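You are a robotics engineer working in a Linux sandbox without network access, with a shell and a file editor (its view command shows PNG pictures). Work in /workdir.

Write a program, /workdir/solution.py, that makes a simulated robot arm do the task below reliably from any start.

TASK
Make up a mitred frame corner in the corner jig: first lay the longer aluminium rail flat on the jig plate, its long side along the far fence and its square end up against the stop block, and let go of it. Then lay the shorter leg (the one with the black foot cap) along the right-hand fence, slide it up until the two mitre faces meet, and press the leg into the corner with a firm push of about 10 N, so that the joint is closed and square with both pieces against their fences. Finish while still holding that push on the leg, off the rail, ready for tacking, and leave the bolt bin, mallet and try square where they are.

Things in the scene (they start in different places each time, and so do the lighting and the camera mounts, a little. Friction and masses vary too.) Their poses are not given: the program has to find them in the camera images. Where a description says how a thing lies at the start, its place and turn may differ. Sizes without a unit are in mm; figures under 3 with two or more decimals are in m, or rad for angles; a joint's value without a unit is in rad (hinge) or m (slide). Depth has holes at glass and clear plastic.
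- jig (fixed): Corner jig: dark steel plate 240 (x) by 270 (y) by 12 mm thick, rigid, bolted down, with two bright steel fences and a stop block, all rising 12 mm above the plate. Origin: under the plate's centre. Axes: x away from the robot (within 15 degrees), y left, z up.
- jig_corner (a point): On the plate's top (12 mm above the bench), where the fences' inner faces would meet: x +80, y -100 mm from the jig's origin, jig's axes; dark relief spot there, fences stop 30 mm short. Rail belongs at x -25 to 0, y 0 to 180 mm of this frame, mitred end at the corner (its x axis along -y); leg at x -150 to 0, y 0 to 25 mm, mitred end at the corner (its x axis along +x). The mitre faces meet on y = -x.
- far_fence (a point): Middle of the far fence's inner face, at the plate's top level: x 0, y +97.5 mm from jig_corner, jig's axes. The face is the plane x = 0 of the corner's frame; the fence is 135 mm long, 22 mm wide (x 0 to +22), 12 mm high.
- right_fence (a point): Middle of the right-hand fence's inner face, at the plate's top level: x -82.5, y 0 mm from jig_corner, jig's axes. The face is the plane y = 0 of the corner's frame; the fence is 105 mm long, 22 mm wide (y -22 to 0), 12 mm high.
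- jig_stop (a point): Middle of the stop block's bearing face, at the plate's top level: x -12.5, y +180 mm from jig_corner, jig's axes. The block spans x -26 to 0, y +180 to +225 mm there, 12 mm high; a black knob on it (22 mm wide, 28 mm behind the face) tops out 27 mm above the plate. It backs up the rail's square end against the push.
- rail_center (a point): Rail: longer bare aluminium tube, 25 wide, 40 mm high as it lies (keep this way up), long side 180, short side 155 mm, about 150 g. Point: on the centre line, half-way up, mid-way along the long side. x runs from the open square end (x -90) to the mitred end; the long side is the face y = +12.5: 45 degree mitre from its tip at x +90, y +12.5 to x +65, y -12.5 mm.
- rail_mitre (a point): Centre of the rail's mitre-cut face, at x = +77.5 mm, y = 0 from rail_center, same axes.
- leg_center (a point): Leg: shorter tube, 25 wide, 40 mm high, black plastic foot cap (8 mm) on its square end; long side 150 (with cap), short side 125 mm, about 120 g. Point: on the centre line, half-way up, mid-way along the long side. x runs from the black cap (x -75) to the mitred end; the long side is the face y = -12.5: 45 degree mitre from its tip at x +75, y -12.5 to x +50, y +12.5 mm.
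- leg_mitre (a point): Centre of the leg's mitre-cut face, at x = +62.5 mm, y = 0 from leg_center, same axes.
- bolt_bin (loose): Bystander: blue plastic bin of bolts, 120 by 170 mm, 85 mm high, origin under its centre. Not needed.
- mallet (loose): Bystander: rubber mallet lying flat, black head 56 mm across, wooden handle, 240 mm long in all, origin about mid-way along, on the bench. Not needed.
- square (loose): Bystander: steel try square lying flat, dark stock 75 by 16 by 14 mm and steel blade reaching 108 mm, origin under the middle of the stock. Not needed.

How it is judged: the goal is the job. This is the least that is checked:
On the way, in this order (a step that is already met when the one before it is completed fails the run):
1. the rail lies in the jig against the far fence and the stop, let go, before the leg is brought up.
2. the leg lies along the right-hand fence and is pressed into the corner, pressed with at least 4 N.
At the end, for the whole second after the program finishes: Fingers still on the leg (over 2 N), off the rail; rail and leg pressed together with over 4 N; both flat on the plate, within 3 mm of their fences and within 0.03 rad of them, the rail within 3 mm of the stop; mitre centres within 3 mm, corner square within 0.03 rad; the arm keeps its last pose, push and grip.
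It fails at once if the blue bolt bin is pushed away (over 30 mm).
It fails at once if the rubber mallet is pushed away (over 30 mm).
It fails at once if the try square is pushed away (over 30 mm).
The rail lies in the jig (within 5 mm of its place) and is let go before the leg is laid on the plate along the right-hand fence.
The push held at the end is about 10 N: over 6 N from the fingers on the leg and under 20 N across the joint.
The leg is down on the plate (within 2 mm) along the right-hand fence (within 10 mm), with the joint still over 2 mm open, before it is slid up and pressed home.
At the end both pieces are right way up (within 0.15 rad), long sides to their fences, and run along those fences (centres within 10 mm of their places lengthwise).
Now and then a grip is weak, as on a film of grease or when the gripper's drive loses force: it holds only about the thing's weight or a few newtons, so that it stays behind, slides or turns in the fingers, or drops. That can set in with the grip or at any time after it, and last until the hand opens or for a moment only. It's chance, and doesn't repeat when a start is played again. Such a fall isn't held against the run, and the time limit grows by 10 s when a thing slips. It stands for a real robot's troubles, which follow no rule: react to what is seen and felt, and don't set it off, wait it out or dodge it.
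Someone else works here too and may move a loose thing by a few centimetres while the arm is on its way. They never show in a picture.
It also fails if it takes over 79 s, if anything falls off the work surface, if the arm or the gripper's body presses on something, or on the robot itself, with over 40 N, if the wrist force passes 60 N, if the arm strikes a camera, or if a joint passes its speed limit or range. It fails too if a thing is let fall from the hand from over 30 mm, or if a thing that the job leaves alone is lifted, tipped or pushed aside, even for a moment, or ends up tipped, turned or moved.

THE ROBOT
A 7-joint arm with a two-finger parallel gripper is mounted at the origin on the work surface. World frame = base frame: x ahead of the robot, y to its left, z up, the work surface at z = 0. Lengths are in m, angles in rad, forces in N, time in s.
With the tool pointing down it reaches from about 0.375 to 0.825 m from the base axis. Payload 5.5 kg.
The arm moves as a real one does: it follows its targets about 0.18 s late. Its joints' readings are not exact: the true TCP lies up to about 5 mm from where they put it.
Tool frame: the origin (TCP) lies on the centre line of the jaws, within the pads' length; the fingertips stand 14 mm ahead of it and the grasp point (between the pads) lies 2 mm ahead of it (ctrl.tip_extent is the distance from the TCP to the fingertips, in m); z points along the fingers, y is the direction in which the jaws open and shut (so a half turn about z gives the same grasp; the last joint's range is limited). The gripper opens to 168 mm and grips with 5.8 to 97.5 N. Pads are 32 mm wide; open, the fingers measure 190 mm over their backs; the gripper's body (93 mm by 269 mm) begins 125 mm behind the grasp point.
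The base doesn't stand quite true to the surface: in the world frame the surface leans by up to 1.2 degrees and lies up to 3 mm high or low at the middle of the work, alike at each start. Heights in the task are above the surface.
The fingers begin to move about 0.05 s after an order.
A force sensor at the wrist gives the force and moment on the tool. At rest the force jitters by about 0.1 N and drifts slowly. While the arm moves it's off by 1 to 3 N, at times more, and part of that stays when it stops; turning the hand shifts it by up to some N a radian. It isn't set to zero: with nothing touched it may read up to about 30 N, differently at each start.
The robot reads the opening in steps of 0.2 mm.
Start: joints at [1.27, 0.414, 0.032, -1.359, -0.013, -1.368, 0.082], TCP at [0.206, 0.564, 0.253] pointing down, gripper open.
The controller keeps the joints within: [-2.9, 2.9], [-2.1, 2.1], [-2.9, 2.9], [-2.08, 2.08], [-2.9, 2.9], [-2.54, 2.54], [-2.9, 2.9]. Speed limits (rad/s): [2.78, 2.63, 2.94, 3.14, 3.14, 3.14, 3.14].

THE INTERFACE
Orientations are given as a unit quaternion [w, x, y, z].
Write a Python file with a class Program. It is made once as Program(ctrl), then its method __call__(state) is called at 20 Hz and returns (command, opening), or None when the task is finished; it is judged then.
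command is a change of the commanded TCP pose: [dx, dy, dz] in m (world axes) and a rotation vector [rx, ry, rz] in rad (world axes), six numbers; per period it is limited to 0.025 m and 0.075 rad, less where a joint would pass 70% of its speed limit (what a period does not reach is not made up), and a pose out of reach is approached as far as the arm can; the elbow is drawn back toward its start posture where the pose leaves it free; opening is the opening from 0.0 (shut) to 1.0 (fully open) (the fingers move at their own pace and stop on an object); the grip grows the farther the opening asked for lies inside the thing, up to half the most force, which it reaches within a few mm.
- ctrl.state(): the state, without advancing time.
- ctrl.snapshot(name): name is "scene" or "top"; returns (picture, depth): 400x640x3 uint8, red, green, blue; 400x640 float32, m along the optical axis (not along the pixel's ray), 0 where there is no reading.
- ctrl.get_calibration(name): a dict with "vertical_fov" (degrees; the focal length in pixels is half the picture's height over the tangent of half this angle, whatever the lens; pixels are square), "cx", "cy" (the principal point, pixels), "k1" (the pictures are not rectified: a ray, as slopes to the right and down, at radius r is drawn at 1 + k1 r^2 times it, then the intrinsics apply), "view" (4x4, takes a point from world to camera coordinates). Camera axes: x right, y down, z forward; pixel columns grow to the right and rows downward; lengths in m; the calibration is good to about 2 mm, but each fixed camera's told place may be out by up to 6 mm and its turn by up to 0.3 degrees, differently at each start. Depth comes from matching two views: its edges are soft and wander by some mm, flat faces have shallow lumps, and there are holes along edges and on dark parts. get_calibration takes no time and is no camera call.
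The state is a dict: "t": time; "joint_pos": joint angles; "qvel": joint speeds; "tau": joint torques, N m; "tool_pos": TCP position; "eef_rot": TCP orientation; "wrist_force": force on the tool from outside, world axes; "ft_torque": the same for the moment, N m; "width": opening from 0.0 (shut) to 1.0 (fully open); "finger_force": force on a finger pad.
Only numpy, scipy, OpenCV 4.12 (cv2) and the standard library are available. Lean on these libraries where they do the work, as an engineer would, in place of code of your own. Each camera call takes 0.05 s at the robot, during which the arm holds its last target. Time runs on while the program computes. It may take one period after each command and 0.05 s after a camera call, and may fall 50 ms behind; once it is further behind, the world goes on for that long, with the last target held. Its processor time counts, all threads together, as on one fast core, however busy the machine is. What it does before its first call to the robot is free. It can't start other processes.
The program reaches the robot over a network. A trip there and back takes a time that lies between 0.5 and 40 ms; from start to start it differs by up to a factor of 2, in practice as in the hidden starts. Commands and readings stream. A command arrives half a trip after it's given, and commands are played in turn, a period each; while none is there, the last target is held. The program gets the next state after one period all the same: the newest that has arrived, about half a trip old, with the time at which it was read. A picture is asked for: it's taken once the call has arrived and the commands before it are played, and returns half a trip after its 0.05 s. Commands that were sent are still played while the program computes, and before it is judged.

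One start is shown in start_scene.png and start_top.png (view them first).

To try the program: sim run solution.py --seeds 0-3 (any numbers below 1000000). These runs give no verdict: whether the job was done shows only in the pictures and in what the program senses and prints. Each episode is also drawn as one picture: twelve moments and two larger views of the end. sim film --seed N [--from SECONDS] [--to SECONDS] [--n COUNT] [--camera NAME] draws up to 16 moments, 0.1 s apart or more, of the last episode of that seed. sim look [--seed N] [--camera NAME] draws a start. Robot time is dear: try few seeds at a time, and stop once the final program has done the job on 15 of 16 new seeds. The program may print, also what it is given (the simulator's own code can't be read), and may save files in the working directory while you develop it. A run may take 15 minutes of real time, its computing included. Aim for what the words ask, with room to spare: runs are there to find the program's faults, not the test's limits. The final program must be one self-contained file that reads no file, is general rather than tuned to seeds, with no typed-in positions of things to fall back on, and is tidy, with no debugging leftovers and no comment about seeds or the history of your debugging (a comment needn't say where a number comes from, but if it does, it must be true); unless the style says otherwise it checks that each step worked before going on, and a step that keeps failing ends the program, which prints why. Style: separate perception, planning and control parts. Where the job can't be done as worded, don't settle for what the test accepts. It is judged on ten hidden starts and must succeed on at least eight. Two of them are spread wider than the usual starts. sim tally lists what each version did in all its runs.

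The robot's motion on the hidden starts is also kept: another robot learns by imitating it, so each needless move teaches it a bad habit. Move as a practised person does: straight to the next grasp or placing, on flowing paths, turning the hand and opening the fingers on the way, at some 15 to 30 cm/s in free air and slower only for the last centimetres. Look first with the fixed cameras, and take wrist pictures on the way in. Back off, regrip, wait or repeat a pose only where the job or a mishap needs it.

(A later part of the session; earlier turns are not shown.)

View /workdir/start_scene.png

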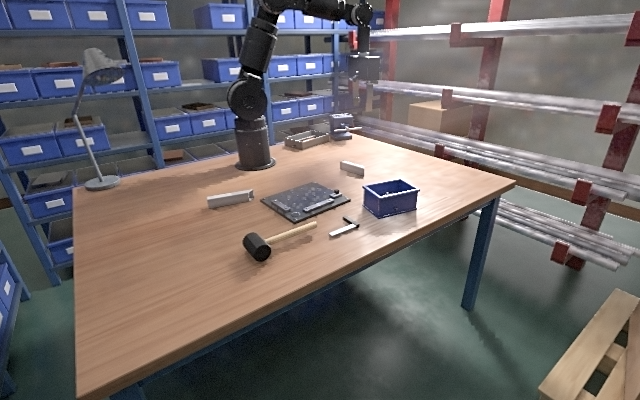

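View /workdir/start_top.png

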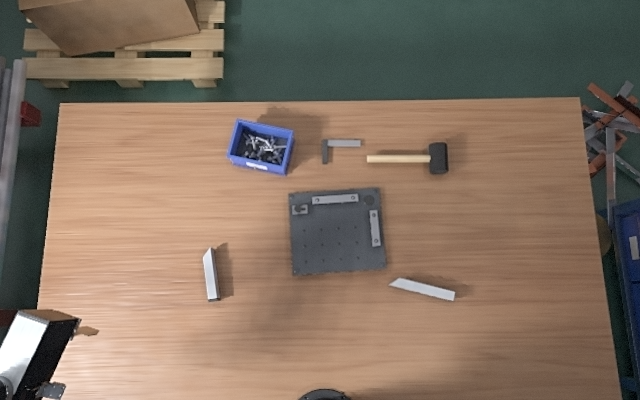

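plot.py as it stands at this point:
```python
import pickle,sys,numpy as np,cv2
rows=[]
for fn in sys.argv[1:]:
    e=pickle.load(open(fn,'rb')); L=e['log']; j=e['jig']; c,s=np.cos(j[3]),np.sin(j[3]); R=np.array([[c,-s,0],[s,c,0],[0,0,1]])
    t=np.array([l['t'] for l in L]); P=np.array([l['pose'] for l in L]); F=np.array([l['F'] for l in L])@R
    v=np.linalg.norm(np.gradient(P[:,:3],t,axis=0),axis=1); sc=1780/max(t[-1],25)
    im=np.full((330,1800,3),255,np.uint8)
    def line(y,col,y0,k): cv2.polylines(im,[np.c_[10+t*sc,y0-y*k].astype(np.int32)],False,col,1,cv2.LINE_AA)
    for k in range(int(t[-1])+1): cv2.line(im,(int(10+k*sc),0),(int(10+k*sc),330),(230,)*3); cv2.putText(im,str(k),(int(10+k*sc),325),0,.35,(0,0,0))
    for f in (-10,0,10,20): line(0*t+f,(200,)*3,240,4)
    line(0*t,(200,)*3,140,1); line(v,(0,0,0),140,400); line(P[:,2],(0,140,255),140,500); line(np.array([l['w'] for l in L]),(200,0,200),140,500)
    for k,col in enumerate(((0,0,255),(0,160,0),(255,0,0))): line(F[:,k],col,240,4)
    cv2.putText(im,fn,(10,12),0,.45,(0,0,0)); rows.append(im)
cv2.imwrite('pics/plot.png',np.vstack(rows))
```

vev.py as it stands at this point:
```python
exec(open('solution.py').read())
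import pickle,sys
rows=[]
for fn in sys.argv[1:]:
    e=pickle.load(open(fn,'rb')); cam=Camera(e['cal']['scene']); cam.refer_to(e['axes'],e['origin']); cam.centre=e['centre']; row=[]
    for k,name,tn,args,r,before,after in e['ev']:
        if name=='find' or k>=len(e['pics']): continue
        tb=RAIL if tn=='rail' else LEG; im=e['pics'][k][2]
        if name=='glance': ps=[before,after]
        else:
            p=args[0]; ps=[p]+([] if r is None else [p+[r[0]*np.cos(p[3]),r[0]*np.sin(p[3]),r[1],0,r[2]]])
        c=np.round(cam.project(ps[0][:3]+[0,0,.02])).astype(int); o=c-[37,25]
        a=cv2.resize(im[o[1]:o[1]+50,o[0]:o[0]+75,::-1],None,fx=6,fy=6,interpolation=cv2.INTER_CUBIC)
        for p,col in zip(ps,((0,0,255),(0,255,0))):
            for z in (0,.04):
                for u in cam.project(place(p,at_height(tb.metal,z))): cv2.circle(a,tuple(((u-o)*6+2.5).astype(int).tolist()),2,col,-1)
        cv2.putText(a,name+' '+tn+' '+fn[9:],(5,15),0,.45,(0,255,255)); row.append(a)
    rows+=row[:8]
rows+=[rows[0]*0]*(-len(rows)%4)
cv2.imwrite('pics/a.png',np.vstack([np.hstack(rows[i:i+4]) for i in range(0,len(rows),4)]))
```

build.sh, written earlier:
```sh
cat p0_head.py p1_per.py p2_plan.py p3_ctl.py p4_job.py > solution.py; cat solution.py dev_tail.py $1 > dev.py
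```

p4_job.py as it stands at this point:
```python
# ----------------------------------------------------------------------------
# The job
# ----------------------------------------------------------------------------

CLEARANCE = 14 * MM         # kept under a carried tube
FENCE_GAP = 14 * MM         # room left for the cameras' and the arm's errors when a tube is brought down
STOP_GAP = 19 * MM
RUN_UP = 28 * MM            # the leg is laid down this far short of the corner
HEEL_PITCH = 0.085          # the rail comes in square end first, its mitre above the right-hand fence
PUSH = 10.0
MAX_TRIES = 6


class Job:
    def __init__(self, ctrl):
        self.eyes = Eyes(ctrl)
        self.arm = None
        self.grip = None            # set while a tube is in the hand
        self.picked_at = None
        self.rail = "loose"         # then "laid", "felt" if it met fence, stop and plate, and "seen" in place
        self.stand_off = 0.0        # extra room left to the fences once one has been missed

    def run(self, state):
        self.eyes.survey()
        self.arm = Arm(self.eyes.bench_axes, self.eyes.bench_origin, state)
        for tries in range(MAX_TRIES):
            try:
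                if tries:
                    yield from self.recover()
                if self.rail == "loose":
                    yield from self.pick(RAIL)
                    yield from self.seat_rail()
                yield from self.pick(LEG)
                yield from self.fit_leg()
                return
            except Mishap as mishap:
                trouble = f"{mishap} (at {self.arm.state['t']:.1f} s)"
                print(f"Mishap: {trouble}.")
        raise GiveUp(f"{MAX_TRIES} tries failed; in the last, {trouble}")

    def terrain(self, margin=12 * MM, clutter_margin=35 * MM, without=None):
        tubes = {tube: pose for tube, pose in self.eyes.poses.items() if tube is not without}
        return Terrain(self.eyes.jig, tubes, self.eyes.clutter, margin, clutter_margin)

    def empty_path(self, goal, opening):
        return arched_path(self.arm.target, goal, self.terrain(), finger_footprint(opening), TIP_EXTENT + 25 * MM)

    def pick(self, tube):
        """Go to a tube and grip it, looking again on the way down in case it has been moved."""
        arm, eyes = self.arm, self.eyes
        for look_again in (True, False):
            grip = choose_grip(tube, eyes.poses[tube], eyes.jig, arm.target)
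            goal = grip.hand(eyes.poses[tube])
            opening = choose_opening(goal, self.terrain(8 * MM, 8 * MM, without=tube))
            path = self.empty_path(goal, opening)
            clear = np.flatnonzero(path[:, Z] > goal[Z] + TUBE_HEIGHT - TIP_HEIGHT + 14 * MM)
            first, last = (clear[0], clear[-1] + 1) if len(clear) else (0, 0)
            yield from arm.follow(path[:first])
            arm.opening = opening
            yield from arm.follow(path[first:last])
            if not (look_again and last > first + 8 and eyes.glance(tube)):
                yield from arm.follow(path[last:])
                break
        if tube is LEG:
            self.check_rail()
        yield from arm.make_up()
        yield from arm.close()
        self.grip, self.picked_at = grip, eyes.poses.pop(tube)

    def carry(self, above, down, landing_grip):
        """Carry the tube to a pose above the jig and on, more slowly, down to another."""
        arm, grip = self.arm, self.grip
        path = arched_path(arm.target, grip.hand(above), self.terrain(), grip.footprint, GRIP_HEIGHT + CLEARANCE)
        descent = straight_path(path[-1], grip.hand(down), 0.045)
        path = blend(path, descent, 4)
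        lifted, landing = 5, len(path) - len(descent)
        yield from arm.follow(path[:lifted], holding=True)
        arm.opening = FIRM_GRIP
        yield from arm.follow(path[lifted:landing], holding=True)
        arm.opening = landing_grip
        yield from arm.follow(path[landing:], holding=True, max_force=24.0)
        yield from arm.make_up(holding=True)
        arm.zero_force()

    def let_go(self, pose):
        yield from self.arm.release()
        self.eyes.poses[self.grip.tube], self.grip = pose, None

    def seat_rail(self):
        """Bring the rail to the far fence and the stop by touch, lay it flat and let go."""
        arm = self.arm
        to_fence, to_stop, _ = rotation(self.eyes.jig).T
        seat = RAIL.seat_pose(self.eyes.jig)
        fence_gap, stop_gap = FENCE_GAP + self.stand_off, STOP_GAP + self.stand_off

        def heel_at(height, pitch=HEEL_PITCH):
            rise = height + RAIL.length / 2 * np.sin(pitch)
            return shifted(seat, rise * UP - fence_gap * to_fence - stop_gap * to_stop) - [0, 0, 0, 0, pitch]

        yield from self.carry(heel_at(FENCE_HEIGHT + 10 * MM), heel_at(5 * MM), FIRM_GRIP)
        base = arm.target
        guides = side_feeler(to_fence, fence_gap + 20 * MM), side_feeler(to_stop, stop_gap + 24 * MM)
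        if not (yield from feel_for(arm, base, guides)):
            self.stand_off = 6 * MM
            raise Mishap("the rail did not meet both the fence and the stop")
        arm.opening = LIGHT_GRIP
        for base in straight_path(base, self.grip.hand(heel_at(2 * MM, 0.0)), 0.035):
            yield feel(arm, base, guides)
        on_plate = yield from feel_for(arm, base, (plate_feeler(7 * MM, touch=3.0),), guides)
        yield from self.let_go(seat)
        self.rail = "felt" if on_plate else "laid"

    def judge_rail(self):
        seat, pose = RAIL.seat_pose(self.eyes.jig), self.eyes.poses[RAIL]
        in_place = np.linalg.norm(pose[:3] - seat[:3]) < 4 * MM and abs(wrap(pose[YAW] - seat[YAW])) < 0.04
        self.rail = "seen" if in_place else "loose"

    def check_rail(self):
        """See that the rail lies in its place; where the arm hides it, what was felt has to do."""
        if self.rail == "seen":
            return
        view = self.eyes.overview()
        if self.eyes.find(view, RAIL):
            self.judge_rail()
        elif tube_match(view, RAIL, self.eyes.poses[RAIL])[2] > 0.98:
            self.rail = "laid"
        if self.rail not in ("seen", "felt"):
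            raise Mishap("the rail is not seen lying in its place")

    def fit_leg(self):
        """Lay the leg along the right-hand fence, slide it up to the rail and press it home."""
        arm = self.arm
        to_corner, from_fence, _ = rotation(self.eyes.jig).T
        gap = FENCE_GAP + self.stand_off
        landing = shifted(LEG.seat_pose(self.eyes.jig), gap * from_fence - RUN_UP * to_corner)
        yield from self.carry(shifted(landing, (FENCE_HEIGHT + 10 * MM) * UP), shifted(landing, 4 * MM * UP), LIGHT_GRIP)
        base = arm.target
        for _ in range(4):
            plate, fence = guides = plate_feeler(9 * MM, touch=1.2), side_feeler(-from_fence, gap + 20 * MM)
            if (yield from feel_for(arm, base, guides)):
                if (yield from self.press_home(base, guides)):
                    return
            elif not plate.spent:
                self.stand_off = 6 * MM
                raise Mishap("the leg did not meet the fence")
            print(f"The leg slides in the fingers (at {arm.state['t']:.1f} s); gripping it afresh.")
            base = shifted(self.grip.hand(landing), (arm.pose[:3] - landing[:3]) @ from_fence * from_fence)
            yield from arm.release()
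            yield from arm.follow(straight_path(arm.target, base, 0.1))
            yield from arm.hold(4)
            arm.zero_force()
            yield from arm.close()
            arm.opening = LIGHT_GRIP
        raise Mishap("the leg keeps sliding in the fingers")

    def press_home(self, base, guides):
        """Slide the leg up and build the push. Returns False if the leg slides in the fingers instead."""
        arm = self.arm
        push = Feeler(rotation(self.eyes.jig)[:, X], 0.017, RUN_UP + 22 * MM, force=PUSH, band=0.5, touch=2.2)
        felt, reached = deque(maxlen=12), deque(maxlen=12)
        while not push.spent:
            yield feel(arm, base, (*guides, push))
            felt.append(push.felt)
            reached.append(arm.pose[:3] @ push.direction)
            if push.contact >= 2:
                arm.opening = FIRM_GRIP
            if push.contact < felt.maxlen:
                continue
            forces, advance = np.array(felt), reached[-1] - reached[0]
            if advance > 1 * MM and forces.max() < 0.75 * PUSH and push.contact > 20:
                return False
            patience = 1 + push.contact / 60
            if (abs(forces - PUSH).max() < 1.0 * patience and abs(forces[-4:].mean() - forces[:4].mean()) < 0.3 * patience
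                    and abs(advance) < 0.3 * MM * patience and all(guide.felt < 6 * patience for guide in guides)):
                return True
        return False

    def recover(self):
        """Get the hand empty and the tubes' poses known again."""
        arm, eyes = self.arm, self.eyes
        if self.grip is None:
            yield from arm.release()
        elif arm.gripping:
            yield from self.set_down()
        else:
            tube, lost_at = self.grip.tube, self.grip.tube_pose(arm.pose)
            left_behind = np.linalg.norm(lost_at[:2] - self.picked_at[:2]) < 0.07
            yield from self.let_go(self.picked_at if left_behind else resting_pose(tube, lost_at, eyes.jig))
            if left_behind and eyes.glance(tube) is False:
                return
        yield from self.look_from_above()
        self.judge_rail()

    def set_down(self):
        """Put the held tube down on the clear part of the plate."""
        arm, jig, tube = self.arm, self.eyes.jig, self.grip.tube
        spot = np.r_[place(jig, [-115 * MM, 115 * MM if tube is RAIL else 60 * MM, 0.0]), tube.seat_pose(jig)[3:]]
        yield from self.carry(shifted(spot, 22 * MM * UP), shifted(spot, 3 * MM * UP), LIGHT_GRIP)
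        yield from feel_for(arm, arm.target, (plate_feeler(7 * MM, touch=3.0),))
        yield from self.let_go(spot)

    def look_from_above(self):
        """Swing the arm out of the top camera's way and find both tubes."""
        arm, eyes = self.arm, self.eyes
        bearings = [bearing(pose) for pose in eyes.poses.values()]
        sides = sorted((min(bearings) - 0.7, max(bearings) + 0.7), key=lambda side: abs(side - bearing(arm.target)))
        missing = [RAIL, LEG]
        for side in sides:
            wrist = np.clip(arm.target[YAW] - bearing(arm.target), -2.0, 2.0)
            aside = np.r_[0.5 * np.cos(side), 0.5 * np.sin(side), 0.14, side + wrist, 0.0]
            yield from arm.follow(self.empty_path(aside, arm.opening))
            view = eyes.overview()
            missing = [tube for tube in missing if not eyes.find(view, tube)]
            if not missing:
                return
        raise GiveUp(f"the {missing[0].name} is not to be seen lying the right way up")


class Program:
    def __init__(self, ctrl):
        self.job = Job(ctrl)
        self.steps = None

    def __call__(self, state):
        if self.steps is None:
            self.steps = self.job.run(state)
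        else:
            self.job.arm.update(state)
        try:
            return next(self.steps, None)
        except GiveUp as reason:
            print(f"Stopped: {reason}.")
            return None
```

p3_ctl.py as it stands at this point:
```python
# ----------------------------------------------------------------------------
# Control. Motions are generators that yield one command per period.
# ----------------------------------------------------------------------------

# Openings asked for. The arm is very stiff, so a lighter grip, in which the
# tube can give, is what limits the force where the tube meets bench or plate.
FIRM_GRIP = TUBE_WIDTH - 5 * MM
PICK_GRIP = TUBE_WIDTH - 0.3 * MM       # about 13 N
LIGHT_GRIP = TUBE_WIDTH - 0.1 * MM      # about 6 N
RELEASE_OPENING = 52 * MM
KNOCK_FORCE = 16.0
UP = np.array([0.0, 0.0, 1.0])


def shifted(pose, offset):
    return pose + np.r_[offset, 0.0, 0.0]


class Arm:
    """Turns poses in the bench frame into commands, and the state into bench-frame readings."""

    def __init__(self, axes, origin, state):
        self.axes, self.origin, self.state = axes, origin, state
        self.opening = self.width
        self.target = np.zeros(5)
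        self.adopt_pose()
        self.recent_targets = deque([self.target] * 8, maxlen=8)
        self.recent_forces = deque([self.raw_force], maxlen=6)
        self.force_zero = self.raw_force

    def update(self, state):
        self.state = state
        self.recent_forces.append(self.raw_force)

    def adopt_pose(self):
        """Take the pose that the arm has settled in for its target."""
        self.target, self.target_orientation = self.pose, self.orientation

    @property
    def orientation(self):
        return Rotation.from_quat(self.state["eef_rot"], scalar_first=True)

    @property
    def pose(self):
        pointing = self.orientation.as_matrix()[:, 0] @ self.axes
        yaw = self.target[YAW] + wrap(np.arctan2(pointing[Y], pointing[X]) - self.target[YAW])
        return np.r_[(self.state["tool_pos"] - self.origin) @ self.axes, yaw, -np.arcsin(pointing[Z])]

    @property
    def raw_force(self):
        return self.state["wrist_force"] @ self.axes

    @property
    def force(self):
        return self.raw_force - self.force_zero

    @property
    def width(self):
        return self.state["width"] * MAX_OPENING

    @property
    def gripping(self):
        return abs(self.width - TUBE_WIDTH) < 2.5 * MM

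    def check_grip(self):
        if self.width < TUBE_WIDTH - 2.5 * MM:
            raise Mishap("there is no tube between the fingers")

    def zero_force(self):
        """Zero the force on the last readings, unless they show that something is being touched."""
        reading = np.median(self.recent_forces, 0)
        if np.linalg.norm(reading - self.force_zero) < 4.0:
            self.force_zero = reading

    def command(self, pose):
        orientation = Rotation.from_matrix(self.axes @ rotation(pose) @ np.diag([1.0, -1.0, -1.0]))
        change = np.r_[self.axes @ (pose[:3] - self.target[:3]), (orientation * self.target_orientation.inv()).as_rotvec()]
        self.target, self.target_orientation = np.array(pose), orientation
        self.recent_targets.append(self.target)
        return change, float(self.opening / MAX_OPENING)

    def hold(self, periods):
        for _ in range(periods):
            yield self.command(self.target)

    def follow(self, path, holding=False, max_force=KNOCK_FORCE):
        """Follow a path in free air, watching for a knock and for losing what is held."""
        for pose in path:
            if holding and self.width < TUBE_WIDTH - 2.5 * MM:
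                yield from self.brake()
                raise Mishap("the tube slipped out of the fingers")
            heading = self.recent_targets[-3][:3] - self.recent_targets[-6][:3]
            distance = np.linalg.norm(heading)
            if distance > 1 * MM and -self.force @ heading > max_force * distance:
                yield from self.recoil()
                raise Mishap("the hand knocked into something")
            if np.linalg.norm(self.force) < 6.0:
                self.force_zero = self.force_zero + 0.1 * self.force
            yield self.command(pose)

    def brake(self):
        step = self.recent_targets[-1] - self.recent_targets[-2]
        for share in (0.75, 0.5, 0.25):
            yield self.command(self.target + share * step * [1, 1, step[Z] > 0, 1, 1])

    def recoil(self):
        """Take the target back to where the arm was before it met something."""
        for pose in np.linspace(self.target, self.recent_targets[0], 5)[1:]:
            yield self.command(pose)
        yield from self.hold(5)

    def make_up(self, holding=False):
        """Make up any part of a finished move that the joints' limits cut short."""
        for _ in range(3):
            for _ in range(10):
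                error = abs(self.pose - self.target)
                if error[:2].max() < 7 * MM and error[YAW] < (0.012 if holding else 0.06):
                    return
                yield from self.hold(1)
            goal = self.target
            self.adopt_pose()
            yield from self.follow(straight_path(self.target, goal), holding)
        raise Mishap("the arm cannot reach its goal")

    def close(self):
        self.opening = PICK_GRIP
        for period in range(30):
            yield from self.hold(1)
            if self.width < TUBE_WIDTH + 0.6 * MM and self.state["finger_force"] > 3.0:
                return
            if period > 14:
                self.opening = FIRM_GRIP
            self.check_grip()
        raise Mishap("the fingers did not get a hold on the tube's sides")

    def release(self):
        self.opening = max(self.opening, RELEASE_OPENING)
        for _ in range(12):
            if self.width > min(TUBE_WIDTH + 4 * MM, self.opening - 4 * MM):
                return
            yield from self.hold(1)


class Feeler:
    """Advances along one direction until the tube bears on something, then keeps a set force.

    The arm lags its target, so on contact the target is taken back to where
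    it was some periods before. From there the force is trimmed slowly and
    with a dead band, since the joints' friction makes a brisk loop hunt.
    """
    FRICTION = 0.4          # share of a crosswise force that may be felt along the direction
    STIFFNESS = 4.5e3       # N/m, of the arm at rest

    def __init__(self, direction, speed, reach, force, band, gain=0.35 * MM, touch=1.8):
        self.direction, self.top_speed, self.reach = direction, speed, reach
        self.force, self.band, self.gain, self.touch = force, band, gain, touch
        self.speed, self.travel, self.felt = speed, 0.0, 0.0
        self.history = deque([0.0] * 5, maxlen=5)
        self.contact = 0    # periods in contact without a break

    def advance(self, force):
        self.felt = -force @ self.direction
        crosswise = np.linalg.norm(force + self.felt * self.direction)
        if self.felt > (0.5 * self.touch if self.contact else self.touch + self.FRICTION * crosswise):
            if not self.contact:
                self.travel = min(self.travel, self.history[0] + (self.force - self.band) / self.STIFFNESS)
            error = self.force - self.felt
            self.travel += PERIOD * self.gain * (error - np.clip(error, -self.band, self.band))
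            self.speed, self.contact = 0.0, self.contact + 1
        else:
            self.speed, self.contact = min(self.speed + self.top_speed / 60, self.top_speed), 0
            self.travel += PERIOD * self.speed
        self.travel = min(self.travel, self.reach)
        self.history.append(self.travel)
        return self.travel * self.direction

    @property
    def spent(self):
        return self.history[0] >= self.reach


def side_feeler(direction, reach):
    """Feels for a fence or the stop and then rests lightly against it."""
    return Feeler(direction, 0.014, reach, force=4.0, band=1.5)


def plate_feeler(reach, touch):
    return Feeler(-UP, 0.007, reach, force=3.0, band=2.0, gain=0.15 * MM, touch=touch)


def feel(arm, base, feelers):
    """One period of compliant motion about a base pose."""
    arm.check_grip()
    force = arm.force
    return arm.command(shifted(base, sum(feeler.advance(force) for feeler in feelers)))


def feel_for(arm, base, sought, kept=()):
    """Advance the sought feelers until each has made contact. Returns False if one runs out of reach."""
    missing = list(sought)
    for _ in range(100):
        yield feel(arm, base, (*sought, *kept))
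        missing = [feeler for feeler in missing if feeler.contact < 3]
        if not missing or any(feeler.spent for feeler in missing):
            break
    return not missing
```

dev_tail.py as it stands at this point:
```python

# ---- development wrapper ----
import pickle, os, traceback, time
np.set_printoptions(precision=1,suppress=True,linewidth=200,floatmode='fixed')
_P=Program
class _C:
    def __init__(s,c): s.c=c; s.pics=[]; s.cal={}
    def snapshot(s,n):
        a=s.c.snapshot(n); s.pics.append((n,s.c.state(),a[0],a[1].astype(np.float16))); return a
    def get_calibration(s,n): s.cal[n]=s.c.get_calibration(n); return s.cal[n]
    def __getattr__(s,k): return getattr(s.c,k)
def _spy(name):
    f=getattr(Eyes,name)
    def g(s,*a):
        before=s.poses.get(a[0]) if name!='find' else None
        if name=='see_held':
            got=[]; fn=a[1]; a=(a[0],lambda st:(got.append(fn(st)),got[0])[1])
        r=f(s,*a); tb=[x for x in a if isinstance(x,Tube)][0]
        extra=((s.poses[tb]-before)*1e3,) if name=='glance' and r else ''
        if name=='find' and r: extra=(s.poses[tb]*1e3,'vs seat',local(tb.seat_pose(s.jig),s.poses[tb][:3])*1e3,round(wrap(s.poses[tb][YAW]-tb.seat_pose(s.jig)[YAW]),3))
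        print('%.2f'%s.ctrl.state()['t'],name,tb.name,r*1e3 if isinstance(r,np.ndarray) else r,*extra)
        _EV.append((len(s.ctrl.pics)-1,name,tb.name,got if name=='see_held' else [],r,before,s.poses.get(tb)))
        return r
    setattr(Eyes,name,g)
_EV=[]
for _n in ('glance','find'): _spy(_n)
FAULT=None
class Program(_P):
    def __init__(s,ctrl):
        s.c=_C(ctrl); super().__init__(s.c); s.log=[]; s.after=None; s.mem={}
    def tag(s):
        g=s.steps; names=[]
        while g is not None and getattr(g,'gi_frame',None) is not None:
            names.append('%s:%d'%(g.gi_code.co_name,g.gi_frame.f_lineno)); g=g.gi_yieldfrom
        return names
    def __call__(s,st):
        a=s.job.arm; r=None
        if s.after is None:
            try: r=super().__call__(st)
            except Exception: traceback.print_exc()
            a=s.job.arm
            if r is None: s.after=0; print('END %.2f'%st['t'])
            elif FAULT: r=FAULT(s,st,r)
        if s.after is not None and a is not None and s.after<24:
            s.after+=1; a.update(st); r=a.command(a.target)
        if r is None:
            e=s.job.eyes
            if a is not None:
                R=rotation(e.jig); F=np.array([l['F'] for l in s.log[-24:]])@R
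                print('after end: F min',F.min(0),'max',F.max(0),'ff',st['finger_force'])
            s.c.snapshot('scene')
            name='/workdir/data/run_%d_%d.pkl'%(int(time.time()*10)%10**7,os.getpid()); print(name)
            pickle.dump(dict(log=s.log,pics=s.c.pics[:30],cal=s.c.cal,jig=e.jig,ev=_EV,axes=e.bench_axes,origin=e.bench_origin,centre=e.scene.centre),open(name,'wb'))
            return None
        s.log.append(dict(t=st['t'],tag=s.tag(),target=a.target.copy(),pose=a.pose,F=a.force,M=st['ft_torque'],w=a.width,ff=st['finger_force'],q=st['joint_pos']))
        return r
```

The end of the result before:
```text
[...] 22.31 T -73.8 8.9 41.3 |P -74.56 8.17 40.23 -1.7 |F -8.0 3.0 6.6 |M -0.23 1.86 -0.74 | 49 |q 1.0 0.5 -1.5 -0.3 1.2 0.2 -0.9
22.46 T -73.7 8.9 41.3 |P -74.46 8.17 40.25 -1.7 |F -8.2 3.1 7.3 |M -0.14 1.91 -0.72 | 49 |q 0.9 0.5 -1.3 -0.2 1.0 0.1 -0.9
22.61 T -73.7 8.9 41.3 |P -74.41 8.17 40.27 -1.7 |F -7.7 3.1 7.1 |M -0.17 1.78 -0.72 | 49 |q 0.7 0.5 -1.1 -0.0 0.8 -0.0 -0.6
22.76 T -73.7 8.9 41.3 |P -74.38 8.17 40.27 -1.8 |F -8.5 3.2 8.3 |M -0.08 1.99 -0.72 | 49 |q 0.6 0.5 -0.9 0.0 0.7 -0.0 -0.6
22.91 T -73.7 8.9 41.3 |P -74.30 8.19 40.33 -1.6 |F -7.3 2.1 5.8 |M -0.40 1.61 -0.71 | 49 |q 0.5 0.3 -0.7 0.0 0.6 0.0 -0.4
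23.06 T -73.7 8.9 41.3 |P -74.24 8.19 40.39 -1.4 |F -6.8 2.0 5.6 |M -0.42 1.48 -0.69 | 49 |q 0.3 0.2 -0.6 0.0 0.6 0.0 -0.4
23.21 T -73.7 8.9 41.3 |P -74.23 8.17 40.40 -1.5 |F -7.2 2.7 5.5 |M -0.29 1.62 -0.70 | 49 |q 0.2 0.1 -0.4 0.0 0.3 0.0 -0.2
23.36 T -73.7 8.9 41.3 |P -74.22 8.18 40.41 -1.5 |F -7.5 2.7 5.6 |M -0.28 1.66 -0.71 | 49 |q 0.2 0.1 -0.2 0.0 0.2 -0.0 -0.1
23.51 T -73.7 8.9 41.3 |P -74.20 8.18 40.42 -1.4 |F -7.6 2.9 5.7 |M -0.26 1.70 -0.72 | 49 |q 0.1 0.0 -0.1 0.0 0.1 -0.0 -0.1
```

```bash
cd /workdir; mv data/run_* old/; python3 - <<'E'
s=open('p4_job.py').read()
i=s.index("        felt, reached = deque"); j=s.index("    def recover")
s=s[:i]+'''        felt, reached = deque(maxlen=12), deque(maxlen=12)
        trials = 0
        while not push.spent:
            yield feel(arm, base, (*guides, push))
            felt.append(push.felt)
            reached.append(arm.pose[:3] @ push.direction)
            if push.contact < felt.maxlen:
                continue
            arm.opening = MEDIUM_GRIP
            if reached[-1] - reached[0] > 1 * MM and max(felt) < 0.75 * PUSH and push.contact > 24:
                return False
            slack = 1 + push.contact / 80
            if (len(felt) > 6 and abs(np.array(felt)[-6:] - PUSH).max() < slack
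                    and all(guide.felt < 7 * slack for guide in guides)):
                if (yield from self.push_holds(push.direction, 1.5 * slack)):
                    return True
                felt.clear()
        return False

    def push_holds(self, direction, slack):
        """Whether the push stays as it is with the target left alone."""
        times, felt = np.arange(18) * PERIOD, []
        for _ in times:
            yield from self.arm.hold(1)
            felt.append(-self.arm.force @ direction)
            if abs(felt[-1] - PUSH) > slack + 0.5:
                return False
        trend = np.polyfit(times[4:], felt[4:], 1)
        return abs(np.polyval(trend, times[-1] + 1.2) - PUSH) < slack

'''+s[j:]
s=s.replace("        trials = 0\n","").replace("            yield from arm.close()\n            arm.opening = LIGHT_GRIP\n","            yield from arm.close()\n")
open('p4_job.py','w').write(s)
s=open('p3_ctl.py').read().replace("PICK_GRIP = TUBE_WIDTH - 0.3 * MM  ","MEDIUM_GRIP = TUBE_WIDTH - 0.35 * MM").replace("PICK_GRIP","MEDIUM_GRIP").replace("about 13 N","about 15 N")
s=s.replace('''> 3.0:
                return''','''> 3.0:
                self.opening = LIGHT_GRIP
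                return''')
open('p3_ctl.py','w').write(s)
s=open('dev_tail.py').read()
s=s.replace('''        if r is None:
            e=s.job.eyes
''','''        if r is None and a is not None and INSPECT:
            if 'g' not in s.mem: s.mem['n']=len(s.log); s.mem['g']=s.inspect()
            a.update(st); r=next(s.mem['g'],None)
            if r is not None: return r
        if r is None:
            e=s.job.eyes
''').replace("FAULT=None","FAULT=None; INSPECT=True").replace("    def tag(s):",'''    def inspect(s):
        j=s.job; a=j.arm; e=j.eyes
        if j.grip is None: return
        a.opening=.045; yield from a.hold(5); e.poses[LEG]=LEG.seat_pose(e.jig)
        side=bearing(a.target)-.75
        yield from a.follow(j.empty_path(np.r_[.5*np.cos(side),.5*np.sin(side),.14,a.target[YAW]-.5,0],.045),max_force=99)
        v=e.overview(); e.find(v,RAIL); e.find(v,LEG)
    def tag(s):''')
open('dev_tail.py','w').write(s)
E
sh build.sh; sim run dev.py --seeds 8-11 | grep -v -E ' 0.[0-2]. find|drawn'; python3 plot.py data/run_*; python3 vev.py data/run_*
```

View /workdir/pics/plot.png

```text
seed 8: ran (29.81 s, 0.08 s of it while the program computed)
  peaks (forces smoothed over 0.04 s; joint_speed as a share of its limit): {'wrist_N': 28.44, 'joint_speed': 0.45}; upsets: ['rail was moved 16 mm at 1.4 s']
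  printed:
    1.78 glance rail True [ 7.5 13.9  0.0 39.8  0.0]
    10.60 glance leg False
    11.07 find rail True [  566.1    57.3    12.0 -1437.1     0.0] vs seat [-0.7  0.7  0.0] -0.007
    END 24.97
    28.43 find rail True [  566.1    55.9    12.0 -1443.9     0.0] vs seat [0.7 0.5 0.0] -0.014
    28.43 find leg True [512.8 -28.9  12.0 147.8   0.0] vs seat [-1.6  0.2  0.0] 0.007
    after end: F min [-8.9  3.2  3.5] max [-7.9  3.8  4.4] ff 0.0
    /workdir/data/run_2149137_21511.pkl
seed 9: ran (34.95 s, 0.08 s of it while the program computed)
  peaks (forces smoothed over 0.04 s; joint_speed as a share of its limit): {'wrist_N': 25.41, 'joint_speed': 0.43}; upsets: ['rail was moved 22 mm at 1.3 s']
  printed:
    1.65 glance rail True [-18.7 -14.2   0.0   0.0   0.0]
    10.07 glance leg False
    10.56 find rail True [  554.8     0.7    12.0 -1443.0     0.0] vs seat [-1.2  0.9  0.0] -0.007
    The leg slides in the fingers (at 22.6 s); gripping it afresh.
    Mishap: the fingers did not get a hold on the tube's sides (at 25.2 s).
    29.44 find rail False
    29.44 find leg False
    32.37 find rail False
    32.37 find leg False
    Stopped: the rail is not to be seen lying the right way up.
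    END 32.29
    after end: F min [-0.5 -1.2 -0.5] max [0.3 1.0 0.1] ff 0.0
    /workdir/data/run_2149194_21513.pkl
seed 10: ran (29.61 s, 0.08 s of it while the program computed)
  peaks (forces smoothed over 0.04 s; joint_speed as a share of its limit): {'wrist_N': 22.51, 'joint_speed': 0.48}
  printed:
    3.40 glance rail False
    12.53 glance leg None
    13.00 find rail True [  693.2   -66.3    12.0 -1749.6     0.0] vs seat [-0.7  0.5  0.0] -0.0
    END 24.55
    28.23 find rail True [  692.8   -67.3    12.0 -1761.0     0.0] vs seat [0.4 0.3 0.0] -0.012
    28.23 find leg True [ 616.2 -131.4   12.0 -172.4    0.0] vs seat [-1.2  0.4  0.0] 0.006
    after end: F min [-11.0   5.8   3.3] max [-10.2   6.1   5.0] ff 0.0
    /workdir/data/run_2149129_21512.pkl
seed 11: ran (26.62 s, 0.09 s of it while the program computed)
  peaks (forces smoothed over 0.04 s; joint_speed as a share of its limit): {'wrist_N': 17.93, 'joint_speed': 0.37}
  printed:
    1.77 glance rail False
    12.31 glance leg False
    12.79 find rail True [  615.3   -95.5    12.0 -1805.2     0.0] vs seat [-1.3  0.7  0.0] 0.0
    END 21.64
    25.23 find rail True [  615.0   -97.2    12.0 -1818.4     0.0] vs seat [0.4 0.8 0.0] -0.013
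    25.23 find leg True [ 534.1 -157.4   12.0 -226.0    0.0] vs seat [-1.3 -0.3  0.0] 0.009
    after end: F min [-10.7   5.2   7.1] max [-10.5   5.6   7.4] ff 0.0
    /workdir/data/run_2149121_21514.pkl
4 run
```

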